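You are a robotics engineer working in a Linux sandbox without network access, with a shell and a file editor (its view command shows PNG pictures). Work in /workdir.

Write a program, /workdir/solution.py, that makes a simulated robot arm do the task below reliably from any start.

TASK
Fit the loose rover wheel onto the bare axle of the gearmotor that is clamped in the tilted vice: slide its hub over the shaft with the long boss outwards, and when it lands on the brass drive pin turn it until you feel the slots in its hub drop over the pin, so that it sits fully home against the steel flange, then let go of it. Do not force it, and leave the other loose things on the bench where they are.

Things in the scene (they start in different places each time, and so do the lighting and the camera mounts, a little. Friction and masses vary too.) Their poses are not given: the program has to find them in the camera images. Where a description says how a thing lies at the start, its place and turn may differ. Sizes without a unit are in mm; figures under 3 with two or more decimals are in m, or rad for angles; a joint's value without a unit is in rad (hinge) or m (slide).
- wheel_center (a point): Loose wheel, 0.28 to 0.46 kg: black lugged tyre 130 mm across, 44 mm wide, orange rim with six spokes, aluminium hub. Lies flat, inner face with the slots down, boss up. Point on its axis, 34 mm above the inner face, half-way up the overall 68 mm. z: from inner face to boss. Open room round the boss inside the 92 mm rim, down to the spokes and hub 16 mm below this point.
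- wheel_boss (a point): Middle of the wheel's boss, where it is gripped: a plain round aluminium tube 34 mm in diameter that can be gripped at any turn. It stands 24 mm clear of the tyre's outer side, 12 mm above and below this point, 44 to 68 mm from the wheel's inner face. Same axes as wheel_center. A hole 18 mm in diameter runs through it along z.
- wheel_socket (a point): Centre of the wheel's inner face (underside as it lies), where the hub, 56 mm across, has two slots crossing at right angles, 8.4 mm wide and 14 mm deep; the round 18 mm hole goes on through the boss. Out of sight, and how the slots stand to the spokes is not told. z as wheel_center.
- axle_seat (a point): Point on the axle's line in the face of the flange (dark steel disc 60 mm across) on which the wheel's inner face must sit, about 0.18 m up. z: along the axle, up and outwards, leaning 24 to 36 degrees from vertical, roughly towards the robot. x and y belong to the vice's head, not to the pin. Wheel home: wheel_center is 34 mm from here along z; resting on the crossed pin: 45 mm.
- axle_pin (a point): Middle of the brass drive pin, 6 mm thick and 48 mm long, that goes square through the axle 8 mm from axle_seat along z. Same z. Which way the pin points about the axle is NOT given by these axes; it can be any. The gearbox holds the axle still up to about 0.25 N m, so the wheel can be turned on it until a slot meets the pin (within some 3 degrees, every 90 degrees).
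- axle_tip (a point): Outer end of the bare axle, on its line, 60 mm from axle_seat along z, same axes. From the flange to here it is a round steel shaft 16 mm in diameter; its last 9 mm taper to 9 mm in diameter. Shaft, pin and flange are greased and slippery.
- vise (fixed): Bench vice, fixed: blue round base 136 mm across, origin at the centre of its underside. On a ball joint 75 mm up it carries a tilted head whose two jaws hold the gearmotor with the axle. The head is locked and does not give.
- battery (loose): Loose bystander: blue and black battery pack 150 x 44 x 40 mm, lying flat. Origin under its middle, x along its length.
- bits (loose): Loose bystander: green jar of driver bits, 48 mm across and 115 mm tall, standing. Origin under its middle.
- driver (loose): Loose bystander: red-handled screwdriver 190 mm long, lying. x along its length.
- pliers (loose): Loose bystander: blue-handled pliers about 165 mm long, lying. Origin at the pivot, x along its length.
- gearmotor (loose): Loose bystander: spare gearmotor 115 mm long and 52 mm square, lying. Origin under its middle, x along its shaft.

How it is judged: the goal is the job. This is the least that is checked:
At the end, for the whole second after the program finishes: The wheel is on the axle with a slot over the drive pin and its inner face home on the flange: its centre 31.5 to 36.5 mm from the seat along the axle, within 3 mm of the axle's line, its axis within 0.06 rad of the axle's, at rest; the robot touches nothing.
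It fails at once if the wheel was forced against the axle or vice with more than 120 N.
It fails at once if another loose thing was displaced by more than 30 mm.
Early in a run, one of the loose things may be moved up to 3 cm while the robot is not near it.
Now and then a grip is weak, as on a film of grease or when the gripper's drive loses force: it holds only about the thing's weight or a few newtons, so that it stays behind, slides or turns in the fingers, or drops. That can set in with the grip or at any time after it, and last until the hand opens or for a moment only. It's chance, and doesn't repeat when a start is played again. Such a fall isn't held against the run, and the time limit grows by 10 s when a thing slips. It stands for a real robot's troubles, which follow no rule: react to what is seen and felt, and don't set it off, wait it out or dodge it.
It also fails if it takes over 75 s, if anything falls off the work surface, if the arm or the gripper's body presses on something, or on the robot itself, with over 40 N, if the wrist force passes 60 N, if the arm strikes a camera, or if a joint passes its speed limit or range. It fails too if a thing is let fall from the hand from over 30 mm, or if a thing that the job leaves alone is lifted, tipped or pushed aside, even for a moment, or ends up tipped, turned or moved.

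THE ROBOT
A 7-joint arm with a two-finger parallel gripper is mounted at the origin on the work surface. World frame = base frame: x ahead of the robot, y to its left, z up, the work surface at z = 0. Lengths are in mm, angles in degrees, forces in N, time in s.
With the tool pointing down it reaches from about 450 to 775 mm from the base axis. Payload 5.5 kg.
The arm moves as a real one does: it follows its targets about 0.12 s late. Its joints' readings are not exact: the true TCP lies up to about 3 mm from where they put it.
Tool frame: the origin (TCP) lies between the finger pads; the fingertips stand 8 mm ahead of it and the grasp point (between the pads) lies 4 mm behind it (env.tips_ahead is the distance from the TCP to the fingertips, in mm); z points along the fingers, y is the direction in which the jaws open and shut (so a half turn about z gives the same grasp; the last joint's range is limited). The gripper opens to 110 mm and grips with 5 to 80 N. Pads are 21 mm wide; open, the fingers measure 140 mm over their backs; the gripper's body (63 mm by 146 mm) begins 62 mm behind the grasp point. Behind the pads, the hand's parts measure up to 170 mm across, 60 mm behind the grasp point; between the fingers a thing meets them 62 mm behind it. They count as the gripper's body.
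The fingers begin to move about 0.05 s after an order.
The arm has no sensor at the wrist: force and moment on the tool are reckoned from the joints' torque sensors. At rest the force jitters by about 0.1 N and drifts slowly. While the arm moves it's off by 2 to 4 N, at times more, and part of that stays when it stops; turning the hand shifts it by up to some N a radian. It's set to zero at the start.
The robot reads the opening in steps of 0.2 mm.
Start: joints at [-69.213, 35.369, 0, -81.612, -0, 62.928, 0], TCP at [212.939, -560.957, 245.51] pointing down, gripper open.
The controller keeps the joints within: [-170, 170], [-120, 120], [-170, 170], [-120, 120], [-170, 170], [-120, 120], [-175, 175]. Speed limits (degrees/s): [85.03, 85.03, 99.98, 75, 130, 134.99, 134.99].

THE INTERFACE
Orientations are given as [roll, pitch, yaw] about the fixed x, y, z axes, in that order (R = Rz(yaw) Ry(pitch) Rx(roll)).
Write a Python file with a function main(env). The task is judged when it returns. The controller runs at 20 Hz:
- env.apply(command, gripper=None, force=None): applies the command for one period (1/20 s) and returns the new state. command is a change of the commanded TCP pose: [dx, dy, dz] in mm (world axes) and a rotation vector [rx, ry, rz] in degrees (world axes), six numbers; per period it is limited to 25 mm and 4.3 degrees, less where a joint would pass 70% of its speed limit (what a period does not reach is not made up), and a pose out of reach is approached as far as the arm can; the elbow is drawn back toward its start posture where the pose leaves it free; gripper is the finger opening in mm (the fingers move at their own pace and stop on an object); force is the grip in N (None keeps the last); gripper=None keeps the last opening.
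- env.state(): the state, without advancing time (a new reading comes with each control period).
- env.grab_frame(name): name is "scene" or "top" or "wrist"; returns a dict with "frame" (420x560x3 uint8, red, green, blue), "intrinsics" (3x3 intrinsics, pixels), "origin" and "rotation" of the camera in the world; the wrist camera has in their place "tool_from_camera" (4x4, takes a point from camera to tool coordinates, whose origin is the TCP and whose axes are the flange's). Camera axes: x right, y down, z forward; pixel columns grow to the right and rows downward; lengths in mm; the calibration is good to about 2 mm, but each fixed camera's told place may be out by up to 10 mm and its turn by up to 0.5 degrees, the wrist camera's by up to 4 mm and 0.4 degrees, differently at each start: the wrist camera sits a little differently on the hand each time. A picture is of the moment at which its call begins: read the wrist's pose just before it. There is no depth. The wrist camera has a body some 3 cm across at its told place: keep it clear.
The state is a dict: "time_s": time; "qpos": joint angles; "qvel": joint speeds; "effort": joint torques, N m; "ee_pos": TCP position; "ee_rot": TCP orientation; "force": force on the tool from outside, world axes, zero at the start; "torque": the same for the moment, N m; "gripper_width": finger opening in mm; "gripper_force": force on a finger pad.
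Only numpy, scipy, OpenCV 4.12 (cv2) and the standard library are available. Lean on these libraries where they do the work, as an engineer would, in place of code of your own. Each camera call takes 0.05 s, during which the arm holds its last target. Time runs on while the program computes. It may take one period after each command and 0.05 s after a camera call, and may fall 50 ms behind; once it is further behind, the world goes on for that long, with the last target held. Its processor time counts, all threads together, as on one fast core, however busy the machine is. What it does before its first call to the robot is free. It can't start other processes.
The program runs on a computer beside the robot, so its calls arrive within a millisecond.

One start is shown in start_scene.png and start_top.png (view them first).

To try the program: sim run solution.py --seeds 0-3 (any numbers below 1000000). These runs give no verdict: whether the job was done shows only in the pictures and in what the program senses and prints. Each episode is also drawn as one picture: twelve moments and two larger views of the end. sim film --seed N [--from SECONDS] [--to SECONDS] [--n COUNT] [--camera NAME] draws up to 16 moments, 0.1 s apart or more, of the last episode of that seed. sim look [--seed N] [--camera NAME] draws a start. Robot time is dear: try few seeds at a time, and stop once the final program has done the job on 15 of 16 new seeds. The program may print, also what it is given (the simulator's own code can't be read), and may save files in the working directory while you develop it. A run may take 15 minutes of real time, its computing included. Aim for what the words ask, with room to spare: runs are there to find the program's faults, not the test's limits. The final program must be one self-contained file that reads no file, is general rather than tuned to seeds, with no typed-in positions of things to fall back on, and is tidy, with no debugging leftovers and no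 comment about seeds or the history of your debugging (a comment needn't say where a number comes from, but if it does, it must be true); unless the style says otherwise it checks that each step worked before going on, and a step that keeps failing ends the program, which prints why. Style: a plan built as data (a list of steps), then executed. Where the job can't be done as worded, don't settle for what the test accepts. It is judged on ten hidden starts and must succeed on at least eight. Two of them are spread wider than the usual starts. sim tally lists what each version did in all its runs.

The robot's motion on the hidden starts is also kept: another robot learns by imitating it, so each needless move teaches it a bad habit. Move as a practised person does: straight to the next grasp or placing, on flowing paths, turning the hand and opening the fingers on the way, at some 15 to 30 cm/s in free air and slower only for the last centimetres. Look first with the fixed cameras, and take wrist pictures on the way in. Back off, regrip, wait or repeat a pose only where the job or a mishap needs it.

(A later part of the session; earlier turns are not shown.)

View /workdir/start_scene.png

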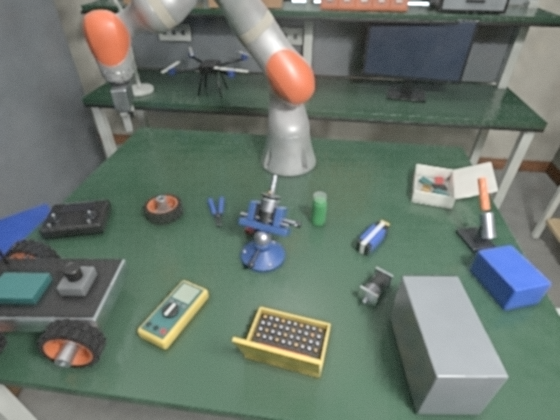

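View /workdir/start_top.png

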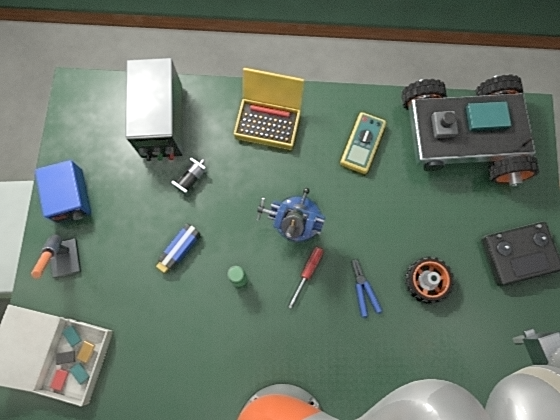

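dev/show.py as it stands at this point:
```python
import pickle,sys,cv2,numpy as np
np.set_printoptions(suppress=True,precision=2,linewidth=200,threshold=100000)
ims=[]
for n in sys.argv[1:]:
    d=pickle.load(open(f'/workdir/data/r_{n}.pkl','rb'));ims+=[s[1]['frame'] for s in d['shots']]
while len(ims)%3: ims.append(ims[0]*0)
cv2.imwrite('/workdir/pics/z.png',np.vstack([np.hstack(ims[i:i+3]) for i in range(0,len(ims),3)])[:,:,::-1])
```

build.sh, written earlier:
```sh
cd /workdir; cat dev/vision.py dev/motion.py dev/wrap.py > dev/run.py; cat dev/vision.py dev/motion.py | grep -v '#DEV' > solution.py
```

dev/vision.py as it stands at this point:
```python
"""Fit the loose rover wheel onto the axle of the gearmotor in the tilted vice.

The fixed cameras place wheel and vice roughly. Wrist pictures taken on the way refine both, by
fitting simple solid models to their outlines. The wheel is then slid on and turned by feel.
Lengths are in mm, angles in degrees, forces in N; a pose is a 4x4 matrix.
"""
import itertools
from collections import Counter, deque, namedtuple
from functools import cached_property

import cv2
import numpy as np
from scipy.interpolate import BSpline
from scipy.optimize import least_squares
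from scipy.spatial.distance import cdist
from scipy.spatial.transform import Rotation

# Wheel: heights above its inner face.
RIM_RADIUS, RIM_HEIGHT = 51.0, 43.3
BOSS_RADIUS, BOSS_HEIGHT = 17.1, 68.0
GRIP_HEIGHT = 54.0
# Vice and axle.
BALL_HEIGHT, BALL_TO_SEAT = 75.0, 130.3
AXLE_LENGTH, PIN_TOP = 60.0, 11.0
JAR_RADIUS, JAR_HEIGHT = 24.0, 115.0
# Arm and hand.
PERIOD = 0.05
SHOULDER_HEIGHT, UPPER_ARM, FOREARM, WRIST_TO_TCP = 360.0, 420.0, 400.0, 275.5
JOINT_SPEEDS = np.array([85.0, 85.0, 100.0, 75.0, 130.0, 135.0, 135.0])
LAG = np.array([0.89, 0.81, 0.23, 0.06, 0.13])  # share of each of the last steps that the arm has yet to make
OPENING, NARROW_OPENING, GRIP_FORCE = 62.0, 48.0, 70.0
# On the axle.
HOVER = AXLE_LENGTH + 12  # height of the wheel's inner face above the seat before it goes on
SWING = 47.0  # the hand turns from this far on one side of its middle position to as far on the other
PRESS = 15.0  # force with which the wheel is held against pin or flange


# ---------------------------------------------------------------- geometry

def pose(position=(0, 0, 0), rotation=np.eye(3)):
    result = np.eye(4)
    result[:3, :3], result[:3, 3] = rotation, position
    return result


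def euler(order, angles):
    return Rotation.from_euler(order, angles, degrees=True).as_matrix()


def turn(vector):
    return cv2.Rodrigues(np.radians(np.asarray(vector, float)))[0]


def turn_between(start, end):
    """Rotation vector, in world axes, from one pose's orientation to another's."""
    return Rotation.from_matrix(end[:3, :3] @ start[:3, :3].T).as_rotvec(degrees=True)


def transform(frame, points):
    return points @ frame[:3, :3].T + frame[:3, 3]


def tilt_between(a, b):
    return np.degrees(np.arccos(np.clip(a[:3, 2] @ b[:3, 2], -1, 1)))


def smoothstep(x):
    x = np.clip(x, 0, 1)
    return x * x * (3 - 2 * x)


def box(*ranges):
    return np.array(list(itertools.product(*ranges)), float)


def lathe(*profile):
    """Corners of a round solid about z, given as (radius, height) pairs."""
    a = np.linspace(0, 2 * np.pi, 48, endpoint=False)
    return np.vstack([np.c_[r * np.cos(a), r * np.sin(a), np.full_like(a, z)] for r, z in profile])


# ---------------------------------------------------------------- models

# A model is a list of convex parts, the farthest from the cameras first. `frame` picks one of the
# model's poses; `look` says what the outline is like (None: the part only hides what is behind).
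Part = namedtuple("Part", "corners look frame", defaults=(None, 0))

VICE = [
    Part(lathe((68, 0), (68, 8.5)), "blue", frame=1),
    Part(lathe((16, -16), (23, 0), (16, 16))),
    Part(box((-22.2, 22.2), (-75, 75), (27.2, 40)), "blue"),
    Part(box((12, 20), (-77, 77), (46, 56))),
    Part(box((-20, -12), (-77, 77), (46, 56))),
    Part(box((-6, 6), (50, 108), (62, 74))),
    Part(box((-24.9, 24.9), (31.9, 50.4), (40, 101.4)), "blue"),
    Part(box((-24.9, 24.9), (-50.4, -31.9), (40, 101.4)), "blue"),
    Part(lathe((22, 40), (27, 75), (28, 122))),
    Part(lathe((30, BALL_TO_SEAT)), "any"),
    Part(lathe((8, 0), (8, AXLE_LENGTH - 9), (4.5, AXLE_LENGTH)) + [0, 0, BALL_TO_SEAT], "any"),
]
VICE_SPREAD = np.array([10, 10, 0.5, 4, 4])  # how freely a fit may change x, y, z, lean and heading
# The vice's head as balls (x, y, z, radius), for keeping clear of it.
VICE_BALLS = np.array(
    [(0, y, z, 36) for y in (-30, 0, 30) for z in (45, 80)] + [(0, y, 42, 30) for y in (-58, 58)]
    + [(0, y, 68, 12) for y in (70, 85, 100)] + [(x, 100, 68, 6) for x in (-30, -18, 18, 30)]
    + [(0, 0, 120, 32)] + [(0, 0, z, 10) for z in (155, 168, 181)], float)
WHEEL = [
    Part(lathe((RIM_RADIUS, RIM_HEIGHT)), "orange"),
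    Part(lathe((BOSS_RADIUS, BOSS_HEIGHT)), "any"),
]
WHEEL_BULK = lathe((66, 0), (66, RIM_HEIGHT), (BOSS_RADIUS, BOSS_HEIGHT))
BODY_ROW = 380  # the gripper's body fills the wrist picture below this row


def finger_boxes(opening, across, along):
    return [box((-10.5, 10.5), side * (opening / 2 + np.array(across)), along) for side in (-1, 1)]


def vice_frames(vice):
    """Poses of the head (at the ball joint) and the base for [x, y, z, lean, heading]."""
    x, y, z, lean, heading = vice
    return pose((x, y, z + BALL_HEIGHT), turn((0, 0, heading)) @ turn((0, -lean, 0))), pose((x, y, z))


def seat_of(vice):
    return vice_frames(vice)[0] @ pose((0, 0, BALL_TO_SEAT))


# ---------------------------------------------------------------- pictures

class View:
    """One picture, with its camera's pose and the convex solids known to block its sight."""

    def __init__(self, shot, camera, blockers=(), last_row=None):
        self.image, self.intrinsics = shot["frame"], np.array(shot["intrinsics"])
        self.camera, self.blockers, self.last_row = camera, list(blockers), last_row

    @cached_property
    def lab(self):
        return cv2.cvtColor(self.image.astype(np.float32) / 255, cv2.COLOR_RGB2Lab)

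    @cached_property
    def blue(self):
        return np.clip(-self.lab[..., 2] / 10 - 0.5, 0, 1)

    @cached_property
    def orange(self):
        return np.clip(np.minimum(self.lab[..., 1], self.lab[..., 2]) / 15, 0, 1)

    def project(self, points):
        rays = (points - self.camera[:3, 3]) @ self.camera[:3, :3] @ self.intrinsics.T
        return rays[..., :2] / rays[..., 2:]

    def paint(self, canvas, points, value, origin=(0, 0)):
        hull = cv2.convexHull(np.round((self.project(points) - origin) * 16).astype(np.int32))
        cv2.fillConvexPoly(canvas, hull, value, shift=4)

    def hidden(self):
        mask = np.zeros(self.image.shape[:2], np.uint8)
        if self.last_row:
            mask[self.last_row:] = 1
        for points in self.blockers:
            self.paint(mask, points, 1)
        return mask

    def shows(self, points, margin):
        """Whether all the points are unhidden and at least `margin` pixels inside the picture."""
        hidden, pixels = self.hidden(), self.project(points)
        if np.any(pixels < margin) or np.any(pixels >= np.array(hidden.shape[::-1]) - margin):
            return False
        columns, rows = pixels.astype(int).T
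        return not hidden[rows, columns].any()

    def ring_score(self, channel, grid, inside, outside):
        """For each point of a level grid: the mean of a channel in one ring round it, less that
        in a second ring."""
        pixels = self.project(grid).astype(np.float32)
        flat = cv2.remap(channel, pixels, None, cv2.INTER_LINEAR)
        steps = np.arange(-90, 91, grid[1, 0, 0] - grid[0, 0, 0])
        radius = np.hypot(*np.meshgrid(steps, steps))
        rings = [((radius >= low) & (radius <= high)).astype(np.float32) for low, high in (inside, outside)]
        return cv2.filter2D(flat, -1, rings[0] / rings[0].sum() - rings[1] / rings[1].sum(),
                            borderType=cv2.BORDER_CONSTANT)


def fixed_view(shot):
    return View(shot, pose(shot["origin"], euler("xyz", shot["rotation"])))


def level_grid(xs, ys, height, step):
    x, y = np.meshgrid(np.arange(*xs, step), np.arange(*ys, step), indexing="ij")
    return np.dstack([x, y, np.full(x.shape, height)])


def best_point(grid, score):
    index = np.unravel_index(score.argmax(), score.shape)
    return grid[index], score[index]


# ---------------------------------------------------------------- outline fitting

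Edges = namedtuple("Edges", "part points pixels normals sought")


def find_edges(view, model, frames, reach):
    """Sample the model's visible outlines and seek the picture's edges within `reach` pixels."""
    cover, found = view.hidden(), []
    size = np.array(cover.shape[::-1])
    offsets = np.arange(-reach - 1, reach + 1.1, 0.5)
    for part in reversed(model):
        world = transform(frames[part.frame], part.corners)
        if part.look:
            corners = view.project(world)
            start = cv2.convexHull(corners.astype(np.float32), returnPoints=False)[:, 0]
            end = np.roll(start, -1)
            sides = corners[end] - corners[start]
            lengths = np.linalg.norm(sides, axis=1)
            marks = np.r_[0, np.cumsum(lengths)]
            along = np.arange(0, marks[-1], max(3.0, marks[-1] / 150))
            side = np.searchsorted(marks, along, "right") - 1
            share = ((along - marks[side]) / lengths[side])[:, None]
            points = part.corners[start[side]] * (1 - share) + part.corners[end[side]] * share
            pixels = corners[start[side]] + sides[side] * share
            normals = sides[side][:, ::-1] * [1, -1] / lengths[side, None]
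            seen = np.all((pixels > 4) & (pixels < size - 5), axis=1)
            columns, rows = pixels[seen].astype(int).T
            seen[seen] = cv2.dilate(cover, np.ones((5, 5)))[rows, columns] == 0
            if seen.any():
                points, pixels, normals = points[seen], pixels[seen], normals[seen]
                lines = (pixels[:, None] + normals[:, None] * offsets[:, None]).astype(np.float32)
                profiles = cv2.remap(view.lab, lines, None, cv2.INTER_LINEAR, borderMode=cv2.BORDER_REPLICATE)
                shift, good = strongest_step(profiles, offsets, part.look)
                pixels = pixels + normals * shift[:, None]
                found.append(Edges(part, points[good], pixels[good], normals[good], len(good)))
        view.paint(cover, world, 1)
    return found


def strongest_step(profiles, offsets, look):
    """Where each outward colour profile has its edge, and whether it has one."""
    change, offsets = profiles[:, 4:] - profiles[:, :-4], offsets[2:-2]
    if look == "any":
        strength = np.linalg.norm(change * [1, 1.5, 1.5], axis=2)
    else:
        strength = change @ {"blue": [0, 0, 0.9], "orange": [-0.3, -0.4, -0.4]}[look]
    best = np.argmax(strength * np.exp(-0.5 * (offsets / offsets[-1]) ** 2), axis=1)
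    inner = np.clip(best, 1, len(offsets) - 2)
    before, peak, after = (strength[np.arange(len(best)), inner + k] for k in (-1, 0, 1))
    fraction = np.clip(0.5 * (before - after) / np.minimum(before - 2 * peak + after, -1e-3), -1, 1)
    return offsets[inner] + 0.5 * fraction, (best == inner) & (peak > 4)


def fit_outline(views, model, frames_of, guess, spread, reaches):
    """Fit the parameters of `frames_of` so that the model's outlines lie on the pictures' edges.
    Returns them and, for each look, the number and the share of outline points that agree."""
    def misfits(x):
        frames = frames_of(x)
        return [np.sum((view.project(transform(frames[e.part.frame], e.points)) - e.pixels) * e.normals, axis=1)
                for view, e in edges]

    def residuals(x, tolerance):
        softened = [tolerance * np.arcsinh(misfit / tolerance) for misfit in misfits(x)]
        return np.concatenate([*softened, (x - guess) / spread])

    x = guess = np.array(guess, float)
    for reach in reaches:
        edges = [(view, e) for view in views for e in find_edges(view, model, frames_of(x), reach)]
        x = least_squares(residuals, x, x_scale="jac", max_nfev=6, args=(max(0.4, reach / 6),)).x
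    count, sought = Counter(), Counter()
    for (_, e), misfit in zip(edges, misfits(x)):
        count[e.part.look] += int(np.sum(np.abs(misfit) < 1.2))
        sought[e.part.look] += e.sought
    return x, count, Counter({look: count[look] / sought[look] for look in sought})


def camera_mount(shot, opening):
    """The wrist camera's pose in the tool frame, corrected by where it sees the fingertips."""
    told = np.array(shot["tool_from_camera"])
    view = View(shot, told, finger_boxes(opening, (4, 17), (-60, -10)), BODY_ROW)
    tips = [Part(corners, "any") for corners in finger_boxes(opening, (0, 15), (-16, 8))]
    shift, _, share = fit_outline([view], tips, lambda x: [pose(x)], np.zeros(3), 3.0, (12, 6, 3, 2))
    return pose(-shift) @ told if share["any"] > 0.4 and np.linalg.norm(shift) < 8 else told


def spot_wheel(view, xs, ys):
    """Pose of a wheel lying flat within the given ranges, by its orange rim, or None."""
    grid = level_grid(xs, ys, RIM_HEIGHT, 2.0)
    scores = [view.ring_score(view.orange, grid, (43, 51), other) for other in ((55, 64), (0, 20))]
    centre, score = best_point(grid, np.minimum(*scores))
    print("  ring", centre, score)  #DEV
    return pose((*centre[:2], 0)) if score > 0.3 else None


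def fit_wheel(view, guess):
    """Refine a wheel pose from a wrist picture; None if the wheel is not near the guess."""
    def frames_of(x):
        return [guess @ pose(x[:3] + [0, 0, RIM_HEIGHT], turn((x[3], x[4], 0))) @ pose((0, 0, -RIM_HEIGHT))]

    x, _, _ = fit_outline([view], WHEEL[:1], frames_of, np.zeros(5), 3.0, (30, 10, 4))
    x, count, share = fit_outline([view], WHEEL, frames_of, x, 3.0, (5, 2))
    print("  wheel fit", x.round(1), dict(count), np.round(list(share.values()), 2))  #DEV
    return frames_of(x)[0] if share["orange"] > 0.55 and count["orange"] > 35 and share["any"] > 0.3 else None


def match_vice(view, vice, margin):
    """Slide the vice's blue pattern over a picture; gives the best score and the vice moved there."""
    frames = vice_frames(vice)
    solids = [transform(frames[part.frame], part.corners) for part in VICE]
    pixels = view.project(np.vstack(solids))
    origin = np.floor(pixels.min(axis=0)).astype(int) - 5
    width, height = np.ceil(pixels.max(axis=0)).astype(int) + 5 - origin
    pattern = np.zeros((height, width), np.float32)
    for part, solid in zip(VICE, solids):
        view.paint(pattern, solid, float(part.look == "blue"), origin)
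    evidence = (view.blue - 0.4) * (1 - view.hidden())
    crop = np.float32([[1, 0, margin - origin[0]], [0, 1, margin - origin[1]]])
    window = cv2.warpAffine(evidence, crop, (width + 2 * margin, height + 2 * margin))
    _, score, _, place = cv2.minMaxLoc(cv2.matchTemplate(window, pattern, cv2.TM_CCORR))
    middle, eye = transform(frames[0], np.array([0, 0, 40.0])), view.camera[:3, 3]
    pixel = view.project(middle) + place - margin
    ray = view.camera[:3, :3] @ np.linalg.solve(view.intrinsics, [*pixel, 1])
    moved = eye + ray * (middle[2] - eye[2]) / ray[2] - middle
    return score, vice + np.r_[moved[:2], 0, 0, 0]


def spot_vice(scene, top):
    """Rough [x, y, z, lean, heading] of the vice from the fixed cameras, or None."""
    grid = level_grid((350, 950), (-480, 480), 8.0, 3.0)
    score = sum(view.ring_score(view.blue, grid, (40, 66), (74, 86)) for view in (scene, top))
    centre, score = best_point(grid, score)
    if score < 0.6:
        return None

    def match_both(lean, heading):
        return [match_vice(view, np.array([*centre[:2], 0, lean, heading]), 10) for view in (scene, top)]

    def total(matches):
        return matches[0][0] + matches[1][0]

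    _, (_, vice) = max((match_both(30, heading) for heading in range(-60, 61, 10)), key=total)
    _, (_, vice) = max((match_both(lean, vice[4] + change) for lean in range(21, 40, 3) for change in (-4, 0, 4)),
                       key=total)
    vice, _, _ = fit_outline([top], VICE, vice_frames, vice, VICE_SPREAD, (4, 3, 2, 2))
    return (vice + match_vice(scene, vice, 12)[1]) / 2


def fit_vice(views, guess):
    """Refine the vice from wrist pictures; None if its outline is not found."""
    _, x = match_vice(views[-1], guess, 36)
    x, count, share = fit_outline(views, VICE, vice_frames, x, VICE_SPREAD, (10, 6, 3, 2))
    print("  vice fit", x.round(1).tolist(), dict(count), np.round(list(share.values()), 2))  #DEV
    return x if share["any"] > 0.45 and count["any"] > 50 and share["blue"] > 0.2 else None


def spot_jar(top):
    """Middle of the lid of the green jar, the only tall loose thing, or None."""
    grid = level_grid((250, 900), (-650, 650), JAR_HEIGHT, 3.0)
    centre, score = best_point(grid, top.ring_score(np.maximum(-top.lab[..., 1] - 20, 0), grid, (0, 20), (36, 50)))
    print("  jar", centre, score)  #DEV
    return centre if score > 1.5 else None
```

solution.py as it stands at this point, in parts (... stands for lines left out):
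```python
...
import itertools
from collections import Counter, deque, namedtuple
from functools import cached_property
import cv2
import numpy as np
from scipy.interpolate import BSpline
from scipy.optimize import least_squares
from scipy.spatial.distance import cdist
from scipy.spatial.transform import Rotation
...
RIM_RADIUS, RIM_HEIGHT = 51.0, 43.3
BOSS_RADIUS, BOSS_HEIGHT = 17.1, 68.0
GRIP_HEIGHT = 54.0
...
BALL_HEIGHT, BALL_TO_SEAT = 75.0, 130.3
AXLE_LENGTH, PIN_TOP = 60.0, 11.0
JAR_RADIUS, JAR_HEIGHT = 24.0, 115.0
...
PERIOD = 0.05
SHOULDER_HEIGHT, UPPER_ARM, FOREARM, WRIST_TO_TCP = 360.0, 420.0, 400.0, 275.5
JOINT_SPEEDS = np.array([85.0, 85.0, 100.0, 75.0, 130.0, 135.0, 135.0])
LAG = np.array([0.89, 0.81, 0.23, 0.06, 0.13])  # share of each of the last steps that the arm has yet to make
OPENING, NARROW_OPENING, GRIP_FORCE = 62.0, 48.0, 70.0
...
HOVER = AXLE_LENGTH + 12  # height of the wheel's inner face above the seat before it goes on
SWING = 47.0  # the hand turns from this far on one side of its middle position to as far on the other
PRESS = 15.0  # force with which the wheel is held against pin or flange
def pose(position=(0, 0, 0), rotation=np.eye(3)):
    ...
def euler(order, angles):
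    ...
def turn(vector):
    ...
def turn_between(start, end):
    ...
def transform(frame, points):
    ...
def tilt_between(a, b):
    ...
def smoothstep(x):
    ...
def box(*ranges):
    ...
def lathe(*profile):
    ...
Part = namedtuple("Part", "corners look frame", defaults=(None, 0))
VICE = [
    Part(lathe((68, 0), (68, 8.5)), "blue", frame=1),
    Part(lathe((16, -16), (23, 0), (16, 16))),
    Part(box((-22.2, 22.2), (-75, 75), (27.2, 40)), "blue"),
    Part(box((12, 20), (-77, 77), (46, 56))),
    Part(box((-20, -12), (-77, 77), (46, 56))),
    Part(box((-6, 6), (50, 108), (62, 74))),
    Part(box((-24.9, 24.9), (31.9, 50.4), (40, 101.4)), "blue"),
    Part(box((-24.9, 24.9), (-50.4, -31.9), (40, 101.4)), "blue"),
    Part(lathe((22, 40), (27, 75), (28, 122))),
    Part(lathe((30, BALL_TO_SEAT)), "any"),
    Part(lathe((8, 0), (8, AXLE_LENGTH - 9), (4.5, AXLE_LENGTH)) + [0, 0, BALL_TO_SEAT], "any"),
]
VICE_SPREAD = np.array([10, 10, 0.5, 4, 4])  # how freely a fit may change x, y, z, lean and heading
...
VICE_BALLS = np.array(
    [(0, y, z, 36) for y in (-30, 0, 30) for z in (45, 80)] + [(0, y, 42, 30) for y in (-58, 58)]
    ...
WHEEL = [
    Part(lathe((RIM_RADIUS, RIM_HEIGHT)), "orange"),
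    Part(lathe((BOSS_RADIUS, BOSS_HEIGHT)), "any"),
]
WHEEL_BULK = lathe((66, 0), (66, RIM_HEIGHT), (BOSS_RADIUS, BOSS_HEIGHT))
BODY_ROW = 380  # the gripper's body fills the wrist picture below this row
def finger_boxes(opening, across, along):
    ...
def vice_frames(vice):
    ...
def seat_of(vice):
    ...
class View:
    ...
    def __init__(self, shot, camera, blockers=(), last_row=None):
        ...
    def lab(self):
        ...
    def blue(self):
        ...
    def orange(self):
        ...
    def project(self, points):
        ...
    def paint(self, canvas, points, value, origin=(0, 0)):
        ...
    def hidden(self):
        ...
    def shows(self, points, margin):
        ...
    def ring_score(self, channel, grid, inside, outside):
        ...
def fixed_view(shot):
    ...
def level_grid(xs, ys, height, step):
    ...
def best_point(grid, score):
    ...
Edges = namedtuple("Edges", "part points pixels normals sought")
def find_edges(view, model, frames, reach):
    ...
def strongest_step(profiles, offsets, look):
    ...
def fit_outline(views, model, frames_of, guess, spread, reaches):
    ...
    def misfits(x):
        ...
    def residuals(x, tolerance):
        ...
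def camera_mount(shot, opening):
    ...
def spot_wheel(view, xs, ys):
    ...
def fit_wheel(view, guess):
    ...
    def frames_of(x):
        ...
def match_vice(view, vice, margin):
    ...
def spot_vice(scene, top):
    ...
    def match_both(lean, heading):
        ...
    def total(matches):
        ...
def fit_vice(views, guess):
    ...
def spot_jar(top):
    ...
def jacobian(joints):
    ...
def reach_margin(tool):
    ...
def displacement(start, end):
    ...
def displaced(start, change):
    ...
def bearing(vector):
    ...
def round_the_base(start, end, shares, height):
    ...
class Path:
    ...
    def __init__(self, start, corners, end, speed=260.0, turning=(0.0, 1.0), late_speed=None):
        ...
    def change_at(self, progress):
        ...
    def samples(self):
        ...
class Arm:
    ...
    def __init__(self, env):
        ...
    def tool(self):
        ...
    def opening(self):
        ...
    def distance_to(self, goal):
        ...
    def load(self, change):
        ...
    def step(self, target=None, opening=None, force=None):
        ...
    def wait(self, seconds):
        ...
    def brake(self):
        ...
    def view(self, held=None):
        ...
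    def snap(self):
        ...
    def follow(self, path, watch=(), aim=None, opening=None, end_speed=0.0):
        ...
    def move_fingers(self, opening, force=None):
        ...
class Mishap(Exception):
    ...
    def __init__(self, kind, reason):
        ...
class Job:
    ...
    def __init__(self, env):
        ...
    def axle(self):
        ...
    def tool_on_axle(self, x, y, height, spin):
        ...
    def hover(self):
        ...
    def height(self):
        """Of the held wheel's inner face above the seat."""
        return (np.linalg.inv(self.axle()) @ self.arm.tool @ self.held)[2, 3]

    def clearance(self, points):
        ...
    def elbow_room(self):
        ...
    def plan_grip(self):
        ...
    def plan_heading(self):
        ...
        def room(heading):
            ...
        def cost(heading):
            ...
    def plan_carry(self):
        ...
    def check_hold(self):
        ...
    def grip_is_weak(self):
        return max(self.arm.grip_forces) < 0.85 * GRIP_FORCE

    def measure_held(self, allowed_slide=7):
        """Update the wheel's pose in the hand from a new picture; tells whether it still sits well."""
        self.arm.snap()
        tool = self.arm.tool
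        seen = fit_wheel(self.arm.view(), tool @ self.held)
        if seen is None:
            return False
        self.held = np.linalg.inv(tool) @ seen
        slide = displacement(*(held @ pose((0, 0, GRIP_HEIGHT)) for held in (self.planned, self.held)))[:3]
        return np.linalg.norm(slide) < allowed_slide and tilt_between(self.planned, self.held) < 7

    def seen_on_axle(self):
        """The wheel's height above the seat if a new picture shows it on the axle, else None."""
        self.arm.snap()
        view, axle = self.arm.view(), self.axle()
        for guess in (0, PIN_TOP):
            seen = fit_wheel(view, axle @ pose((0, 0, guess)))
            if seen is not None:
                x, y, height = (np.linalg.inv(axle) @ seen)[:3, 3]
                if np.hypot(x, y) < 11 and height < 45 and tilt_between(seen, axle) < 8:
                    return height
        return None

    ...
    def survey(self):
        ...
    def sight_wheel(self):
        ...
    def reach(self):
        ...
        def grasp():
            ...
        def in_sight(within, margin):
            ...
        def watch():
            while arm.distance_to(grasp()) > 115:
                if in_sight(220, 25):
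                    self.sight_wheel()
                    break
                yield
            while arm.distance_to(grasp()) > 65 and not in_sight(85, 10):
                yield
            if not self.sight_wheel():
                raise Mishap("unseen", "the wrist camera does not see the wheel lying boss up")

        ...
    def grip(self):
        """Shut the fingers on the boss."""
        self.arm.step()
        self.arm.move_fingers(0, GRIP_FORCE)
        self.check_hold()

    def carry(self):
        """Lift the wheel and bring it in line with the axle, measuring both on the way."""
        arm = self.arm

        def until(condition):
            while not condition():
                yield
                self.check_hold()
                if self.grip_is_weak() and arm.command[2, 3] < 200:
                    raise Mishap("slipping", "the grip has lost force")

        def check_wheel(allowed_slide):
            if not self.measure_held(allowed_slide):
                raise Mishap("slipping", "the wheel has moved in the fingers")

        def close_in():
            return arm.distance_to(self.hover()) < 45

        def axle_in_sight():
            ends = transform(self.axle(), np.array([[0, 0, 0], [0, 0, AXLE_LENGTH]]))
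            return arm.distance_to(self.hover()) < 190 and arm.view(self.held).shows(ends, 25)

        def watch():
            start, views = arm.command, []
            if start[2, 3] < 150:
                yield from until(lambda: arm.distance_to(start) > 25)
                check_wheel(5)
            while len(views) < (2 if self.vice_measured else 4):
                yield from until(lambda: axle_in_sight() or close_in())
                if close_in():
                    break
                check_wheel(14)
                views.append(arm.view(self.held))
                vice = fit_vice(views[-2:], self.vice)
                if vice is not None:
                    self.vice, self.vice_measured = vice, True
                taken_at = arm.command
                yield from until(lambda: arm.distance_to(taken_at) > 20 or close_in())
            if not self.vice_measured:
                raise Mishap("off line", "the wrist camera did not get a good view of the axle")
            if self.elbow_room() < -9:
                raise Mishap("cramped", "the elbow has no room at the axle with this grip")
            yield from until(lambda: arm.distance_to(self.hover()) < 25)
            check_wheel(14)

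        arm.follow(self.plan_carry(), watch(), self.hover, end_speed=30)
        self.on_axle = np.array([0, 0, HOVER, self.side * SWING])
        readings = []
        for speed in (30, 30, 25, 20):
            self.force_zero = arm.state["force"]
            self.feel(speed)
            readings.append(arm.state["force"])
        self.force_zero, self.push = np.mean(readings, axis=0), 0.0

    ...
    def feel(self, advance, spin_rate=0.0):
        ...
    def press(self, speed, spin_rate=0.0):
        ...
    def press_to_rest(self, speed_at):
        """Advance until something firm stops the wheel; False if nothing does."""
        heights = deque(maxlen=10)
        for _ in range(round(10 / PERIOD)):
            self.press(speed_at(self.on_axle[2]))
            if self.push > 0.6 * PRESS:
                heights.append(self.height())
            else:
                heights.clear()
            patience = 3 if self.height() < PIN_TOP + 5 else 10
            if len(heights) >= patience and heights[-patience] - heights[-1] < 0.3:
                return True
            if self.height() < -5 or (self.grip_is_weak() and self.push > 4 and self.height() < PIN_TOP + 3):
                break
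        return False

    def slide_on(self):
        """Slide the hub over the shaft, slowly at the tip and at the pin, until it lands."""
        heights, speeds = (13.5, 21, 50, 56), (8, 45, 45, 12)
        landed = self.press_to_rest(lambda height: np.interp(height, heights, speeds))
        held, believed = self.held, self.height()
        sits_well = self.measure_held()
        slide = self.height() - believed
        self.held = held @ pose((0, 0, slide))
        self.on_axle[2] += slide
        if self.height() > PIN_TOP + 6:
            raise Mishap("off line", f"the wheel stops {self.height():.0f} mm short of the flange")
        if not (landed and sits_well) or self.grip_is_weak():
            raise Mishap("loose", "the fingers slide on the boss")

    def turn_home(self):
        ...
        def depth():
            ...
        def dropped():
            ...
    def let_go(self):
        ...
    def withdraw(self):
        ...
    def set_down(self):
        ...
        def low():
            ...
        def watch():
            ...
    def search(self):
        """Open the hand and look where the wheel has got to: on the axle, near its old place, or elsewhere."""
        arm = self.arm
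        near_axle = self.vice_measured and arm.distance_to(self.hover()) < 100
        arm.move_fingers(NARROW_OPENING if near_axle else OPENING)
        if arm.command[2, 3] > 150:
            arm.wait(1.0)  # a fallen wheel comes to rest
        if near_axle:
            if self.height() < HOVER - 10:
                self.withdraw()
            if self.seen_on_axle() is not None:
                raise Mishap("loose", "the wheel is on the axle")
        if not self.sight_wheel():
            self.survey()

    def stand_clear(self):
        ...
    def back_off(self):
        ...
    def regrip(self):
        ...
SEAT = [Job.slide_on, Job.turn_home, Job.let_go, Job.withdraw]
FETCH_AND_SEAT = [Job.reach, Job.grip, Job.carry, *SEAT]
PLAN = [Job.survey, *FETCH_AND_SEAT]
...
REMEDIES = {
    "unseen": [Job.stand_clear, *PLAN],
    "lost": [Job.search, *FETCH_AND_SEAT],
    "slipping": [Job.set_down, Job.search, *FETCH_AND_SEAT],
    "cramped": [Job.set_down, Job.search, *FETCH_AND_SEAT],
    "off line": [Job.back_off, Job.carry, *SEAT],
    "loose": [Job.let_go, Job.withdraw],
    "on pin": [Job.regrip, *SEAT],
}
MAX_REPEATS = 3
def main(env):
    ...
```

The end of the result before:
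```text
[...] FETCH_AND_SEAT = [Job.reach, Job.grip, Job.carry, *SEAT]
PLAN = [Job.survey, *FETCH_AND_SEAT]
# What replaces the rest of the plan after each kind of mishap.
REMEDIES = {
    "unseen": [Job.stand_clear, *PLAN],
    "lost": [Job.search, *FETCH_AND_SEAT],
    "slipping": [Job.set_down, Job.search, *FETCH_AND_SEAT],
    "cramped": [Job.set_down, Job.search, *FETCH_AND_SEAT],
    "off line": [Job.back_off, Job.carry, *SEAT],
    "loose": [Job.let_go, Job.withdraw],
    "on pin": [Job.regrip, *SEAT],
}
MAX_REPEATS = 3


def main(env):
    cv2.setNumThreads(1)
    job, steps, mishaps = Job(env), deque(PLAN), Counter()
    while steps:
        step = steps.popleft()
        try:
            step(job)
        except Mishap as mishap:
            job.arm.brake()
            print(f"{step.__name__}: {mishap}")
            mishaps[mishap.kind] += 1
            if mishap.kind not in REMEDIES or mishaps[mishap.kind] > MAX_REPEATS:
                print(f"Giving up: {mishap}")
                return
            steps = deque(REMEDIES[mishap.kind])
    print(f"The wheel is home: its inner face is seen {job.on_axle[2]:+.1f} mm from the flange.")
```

```bash
cd /workdir; python3 - <<'E'
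import pickle,glob
for f in sorted(glob.glob('data/r_*')):
    d=pickle.load(open(f,'rb'));x=[(round(s['time_s'],2),round(s['gripper_force'])) for c,s in d['log'] if 1<s['gripper_force']<67]
    if x:print(f,x[:8])
s=open('dev/motion.py').read()
def rep(a,b):
    global s
    assert a in s,a
    s=s.replace(a,b)
rep('''        if near_axle:
            if self.height() < HOVER - 10:
                self.withdraw()
            if self.seen_on_axle() is not None:
                raise Mishap("loose", "the wheel is on the axle")
''','''        if near_axle and self.seen_on_axle() is not None:
            raise Mishap("loose", "the wheel is on the axle")
        if near_axle and self.height() < HOVER - 10:
            self.withdraw()
''')
rep('''        tool = self.arm.tool
        seen = fit_wheel(self.arm.view(), tool @ self.held)
''','''        tool, view = self.arm.tool, self.arm.view()
        seen = fit_wheel(view, tool @ self.held)
        if seen is None:
            seen = fit_wheel(view, tool @ self.held @ pose((0, 0, -14)))
''')
rep('''    def seen_on_axle(''','''    def track_slide(self):
        """As `measure_held`, for a wheel on the shaft, which can only have slid along it."""
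        held, believed = self.held, self.height()
        sits_well = self.measure_held()
        slide = self.height() - believed
        self.held = held @ pose((0, 0, slide))
        self.on_axle[2] += slide
        return sits_well

    def seen_on_axle(''')
rep('''        held, believed = self.held, self.height()
        sits_well = self.measure_held()
        slide = self.height() - believed
        self.held = held @ pose((0, 0, slide))
        self.on_axle[2] += slide
        if self.height() > PIN''','''        sits_well = self.track_slide()
        if self.height() > PIN''')
rep('''            self.press(speed_at(self.on_axle[2]))
''','''            if min(self.arm.grip_forces) < WEAK_GRIP:
                self.track_slide()
            self.press(speed_at(self.on_axle[2]))
''')
rep("< 0.85 * GRIP_FORCE","< WEAK_GRIP")
rep('''        self.check_hold()

    def press(''','''        try:
            self.check_hold()
        except Mishap:
            arm.step(arm.tool, NARROW_OPENING)  # shut fingers must not run on into the boss's end
            raise

    def press(''')
rep("(8, 45, 45, 12)","(8, 40, 40, 12)")
rep('''        readings = []
''','''        # The force reading is zeroed on the move, while the hub is still clear of the tip.
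        readings = []
''')
rep('''"""Of the held wheel's inner face above the seat."""''','''"""The height of the held wheel's inner face above the seat."""''')
open('dev/motion.py','w').write(s)
s=open('dev/vision.py').read()
rep("62.0, 48.0, 70.0\n","62.0, 48.0, 70.0\nWEAK_GRIP = 0.85 * GRIP_FORCE\n")
open('dev/vision.py','w').write(s)
E
sh dev/build.sh
mk(){ (cat dev/run.py; sed "s/COND/$2/;s/TICKS/$3/" dev/fault.py) > dev/$1.py; }
mk f3 'len(FEEL) and FEEL[-1][5] < 44' 8; mk f4 'len(FEEL) and FEEL[-1][5] < 45' 3
for a in "f3 24" "f4 25"; do set -- $a; sim run dev/$1.py --seeds $2 | grep -v "ring \[\|jar\|wheel fit"; done
```

```text
data/r_597_-76.pkl [(5.08, 57), (5.13, 56), (5.18, 55), (5.28, 55), (5.33, 55), (5.38, 55), (5.43, 55), (5.48, 55)]
data/r_621_86.pkl [(2.91, 32), (2.96, 21), (3.01, 20), (3.06, 20), (3.11, 20), (3.16, 20)]
data/r_634_35.pkl [(3.0, 66), (3.05, 66), (3.1, 66), (3.2, 66), (3.25, 66)]
data/r_652_-104.pkl [(6.79, 45)]
data/r_660_-98.pkl [(3.52, 40), (3.57, 34)]
seed 24: ran (14.97 s, 0.17 s of it while the program computed)
  peaks (forces smoothed over 0.04 s; joint_speed as a share of its limit): {'wrist_N': 6.95, 'joint_speed': 0.49}
  printed:
    survey 0.12
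      survey [579.4 102.8   0.   30.    1. ] [442. 418.]
    reach 0.32
      lean 20
      heading -2 0 1
    grip 5.47
    carry 5.77
      gaps [40.]
      held 6.0167 [ 1.4 -0.2  0.9] 0.4 70
      held 7.7167 [ 1.5 -0.2  1.1] 0.3 70
      vice fit [586.3, 94.2, 0.5, 31.1, 0.3] {'any': 119, 'blue': 50} [0.94 0.74]
      held 7.9167 [ 1.4 -0.2  0.9] 0.3 70
      vice fit [586.5, 94.1, 1.1, 31.1, 0.1] {'any': 246, 'blue': 124} [0.94 0.79]
      held 8.5167 [ 1.5 -0.2  1. ] 0.3 70
    slide_on 9.07
    FAULT 10.5167 [468.  93. 275.]
      held 10.6167 [ 1.4 -0.7 10.5] 0.6 0
      held 10.7167 [-8.8 -1.9 34.3] 2.6 0
      held 10.8167 [-8.4 -1.2 35.4] 0.5 0
      held 10.9167 [-8.1 -1.2 34.6] 0.5 0
      held 11.0167 [-7.9 -1.2 34. ] 0.5 0
      held 11.1167 [-7.8 -1.2 33.7] 0.4 0
      held 11.2167 [-7.6 -1.2 33.3] 0.5 0
    slide_on: the fingers are 13 mm apart, not on the boss
    search 11.37
      on axle [-2.3  0.9 -1.5  0.1]
    search: the wheel is on the axle
    let_go 12.77
      on axle [-2.3  0.9 -1.5  0.1]
    withdraw 13.02
    The wheel is home: its inner face is seen -1.5 mm from the flange.
    /workdir/data/r_586_94.pkl
    qmax [ 69.2  58.7  17.9 115.9  16.6  91.1  43.5]
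seed 24 drawn, picture: /workdir/pics/film_39_24.png
1 run
seed 25: ran (19.79 s, 0.14 s of it while the program computed)
  peaks (forces smoothed over 0.04 s; joint_speed as a share of its limit): {'wrist_N': 22.04, 'joint_speed': 0.45}
  printed:
    survey 0.12
      survey [603.   25.7  -0.   23.7  -5.8] [548. 432.]
    reach 0.29
      lean 0
      heading -7 -7 0
    grip 5.59
    carry 5.89
      gaps [37.]
      held 6.1417 [ 1.1 -0.4 -0. ] 0.6 70
      held 8.1917 [ 1.1 -0.3 -0. ] 0.6 70
      vice fit [613.0, 27.2, 0.5, 25.3, -5.6] {'any': 110, 'blue': 104} [0.89 0.78]
      held 8.4417 [ 1.1 -0.3 -0. ] 0.6 70
      vice fit [613.0, 27.1, 0.9, 25.2, -5.9] {'any': 154, 'blue': 178} [0.78 0.73]
      held 9.0417 [ 1.1 -0.2 -0. ] 0.5 70
    slide_on 9.64
    FAULT 11.0917 [517.  36. 283.]
      held 11.1917 [ 3.6 -1.   9.6] 0.3 0
      held 11.2917 [ 1.3 -0.2 25.4] 3.1 0
    slide_on: the fingers are 13 mm apart, not on the boss
    search 11.49
      on axle [-2.   0.2 10.   0.1]
    search: the wheel is on the axle
    let_go 12.84
      on axle [-2.   0.2 10.   0.1]
    let_go: the wheel sits 10 mm off the flange
    regrip 13.09
    slide_on 14.14
      held 14.1417 [ 1.8 -0.3 -0.5] 1.0 70
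      held 14.4417 [ 1.8 -0.3 -0.6] 1.1 70
    turn_home 14.49
    let_go 17.49
      on axle [-3.1 -0.8 -0.2  0.8]
    withdraw 17.84
    The wheel is home: its inner face is seen -0.2 mm from the flange.
    /workdir/data/r_612_27.pkl
    qmax [ 69.2  64.6  14.3 115.6  16.   77.2  65.1]
seed 25 drawn, picture: /workdir/pics/film_40_25.png
1 run
```

```bash
cd /workdir; python3 - <<'E'
s=open('dev/motion.py').read()
w='''        if arm.command[2, 3] > 150:
            arm.wait(1.0)  # a fallen wheel comes to rest
'''
s=s.replace(w,'').replace('''        if not self.sight_wheel():
            self.survey()''',w+'''        if not self.sight_wheel():
            self.survey()''')
open('dev/motion.py','w').write(s)
E
sh dev/build.sh; grep -n "DEV\|LOG\|SHOTS\|FEEL\|print" solution.py; sim run solution.py --seeds 100-107
```

```text
982:            print(f"{step.__name__}: {mishap}")
985:                print(f"Giving up: {mishap}")
988:    print(f"The wheel is home: its inner face is seen {job.on_axle[2]:+.1f} mm from the flange.")
seed 100: ran (16.12 s, 0.17 s of it while the program computed)
  peaks (forces smoothed over 0.04 s; joint_speed as a share of its limit): {'wrist_N': 26.85, 'joint_speed': 0.5}
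  printed:
    The wheel is home: its inner face is seen -0.4 mm from the flange.
seed 101: ran (16.27 s, 0.17 s of it while the program computed)
  peaks (forces smoothed over 0.04 s; joint_speed as a share of its limit): {'wrist_N': 24.38, 'joint_speed': 0.34}
  printed:
    The wheel is home: its inner face is seen +0.7 mm from the flange.
seed 102: ran (25.52 s, 0.17 s of it while the program computed)
  peaks (forces smoothed over 0.04 s; joint_speed as a share of its limit): {'wrist_N': 6.15, 'joint_speed': 0.49}
  printed:
    reach: the wrist camera does not see the wheel lying boss up
    carry: the wrist camera did not get a good view of the axle
    carry: the wrist camera did not get a good view of the axle
    carry: the wrist camera did not get a good view of the axle
    carry: the wrist camera did not get a good view of the axle
    Giving up: the wrist camera did not get a good view of the axle
seed 103: ran (13.23 s, 0.13 s of it while the program computed)
  peaks (forces smoothed over 0.04 s; joint_speed as a share of its limit): {'wrist_N': 18.46, 'joint_speed': 0.43}
  printed:
    The wheel is home: its inner face is seen +0.0 mm from the flange.
seed 104: ran (13.5 s, 0.2 s of it while the program computed)
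  peaks (forces smoothed over 0.04 s; joint_speed as a share of its limit): {'wrist_N': 21.75, 'joint_speed': 0.34}
  printed:
    The wheel is home: its inner face is seen +0.4 mm from the flange.
seed 105: ran (16.86 s, 0.16 s of it while the program computed)
  peaks (forces smoothed over 0.04 s; joint_speed as a share of its limit): {'wrist_N': 21.46, 'joint_speed': 0.48}
  printed:
    The wheel is home: its inner face is seen -1.1 mm from the flange.
seed 106: ran (17.88 s, 0.18 s of it while the program computed)
  peaks (forces smoothed over 0.04 s; joint_speed as a share of its limit): {'wrist_N': 16.0, 'joint_speed': 0.5}
  printed:
    carry: the wheel has moved in the fingers
    set_down: the fingers are 0 mm apart, not on the boss
    The wheel is home: its inner face is seen -0.3 mm from the flange.
seed 107: ran (13.8 s, 0.15 s of it while the program computed)
  peaks (forces smoothed over 0.04 s; joint_speed as a share of its limit): {'wrist_N': 23.0, 'joint_speed': 0.37}
  printed:
    The wheel is home: its inner face is seen +0.8 mm from the flange.
seed 100 drawn, picture: /workdir/pics/film_48_100.png
seed 101 drawn, picture: /workdir/pics/film_48_101.png
seed 102 drawn, picture: /workdir/pics/film_48_102.png
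seed 103 drawn, picture: /workdir/pics/film_48_103.png
seed 104 drawn, picture: /workdir/pics/film_48_104.png
seed 105 drawn, picture: /workdir/pics/film_48_105.png
seed 106 drawn, picture: /workdir/pics/film_48_106.png
seed 107 drawn, picture: /workdir/pics/film_48_107.png
8 run
```

```bash
cd /workdir; sim run dev/run.py --seeds 102 | tee /tmp/o; n=$(grep -o 'r_[-0-9_]*' /tmp/o | head -1 | cut -c3-); cd dev; python3 show.py $n
```

View /workdir/pics/z.png

View /workdir/pics/film_48_102.png

```text
seed 102: ran (25.52 s, 0.17 s of it while the program computed)
  peaks (forces smoothed over 0.04 s; joint_speed as a share of its limit): {'wrist_N': 6.11, 'joint_speed': 0.49}
  printed:
    survey 0.16
      ring [376.  230.   43.3] 0.8568231
      jar [433. 112. 115.] 3.8312836
      survey [575.9  -9.7   0.   32.5  -8.5] [376. 230.]
    reach 0.33
      lean 30
      heading 16 -12 33
      ring [382.  234.   43.3] 0.12202661
    reach: the wrist camera does not see the wheel lying boss up
    stand_clear 4.47
    survey 9.57
      ring [352.  226.   43.3] 0.8550516
      jar [436. 112. 115.] 2.8324602
      survey [575.9  -9.7   0.   32.5  -8.5] [352. 226.]
    reach 9.62
      lean 30
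      heading -27 -11 16
      ring [346.  218.   43.3] 0.76341206
      wheel fit [-2.2  1.3 -3.7 -0.1 -0.1] {'any': 39, 'orange': 112} [1. 1.]
      ring [345.58847249 218.2157108   43.3       ] 0.40031856
      wheel fit [-2.1  1.  -2.3 -0.1 -0.1] {'any': 53, 'orange': 150} [0.96 1.  ]
    grip 13.93
    carry 14.22
      gaps [34.]
      wheel fit [-1.9 -0.3 -0.7 -0.1 -0.1] {'any': 57, 'orange': 101} [1. 1.]
      held 14.475 [ 1.3 -0.3  1.6] 0.1 70
    carry: the wrist camera did not get a good view of the axle
    back_off 16.77
    carry 17.98
    carry: the wrist camera did not get a good view of the axle
    back_off 19.32
    carry 20.43
    carry: the wrist camera did not get a good view of the axle
    back_off 21.77
    carry 22.88
    carry: the wrist camera did not get a good view of the axle
    Giving up: the wrist camera did not get a good view of the axle
    /workdir/data/r_575_-9.pkl
    qmax [ 69.2  49.   20.7 116.4  22.   99.1  46.5]
seed 102 drawn, picture: /workdir/pics/film_49_102.png
1 run
```

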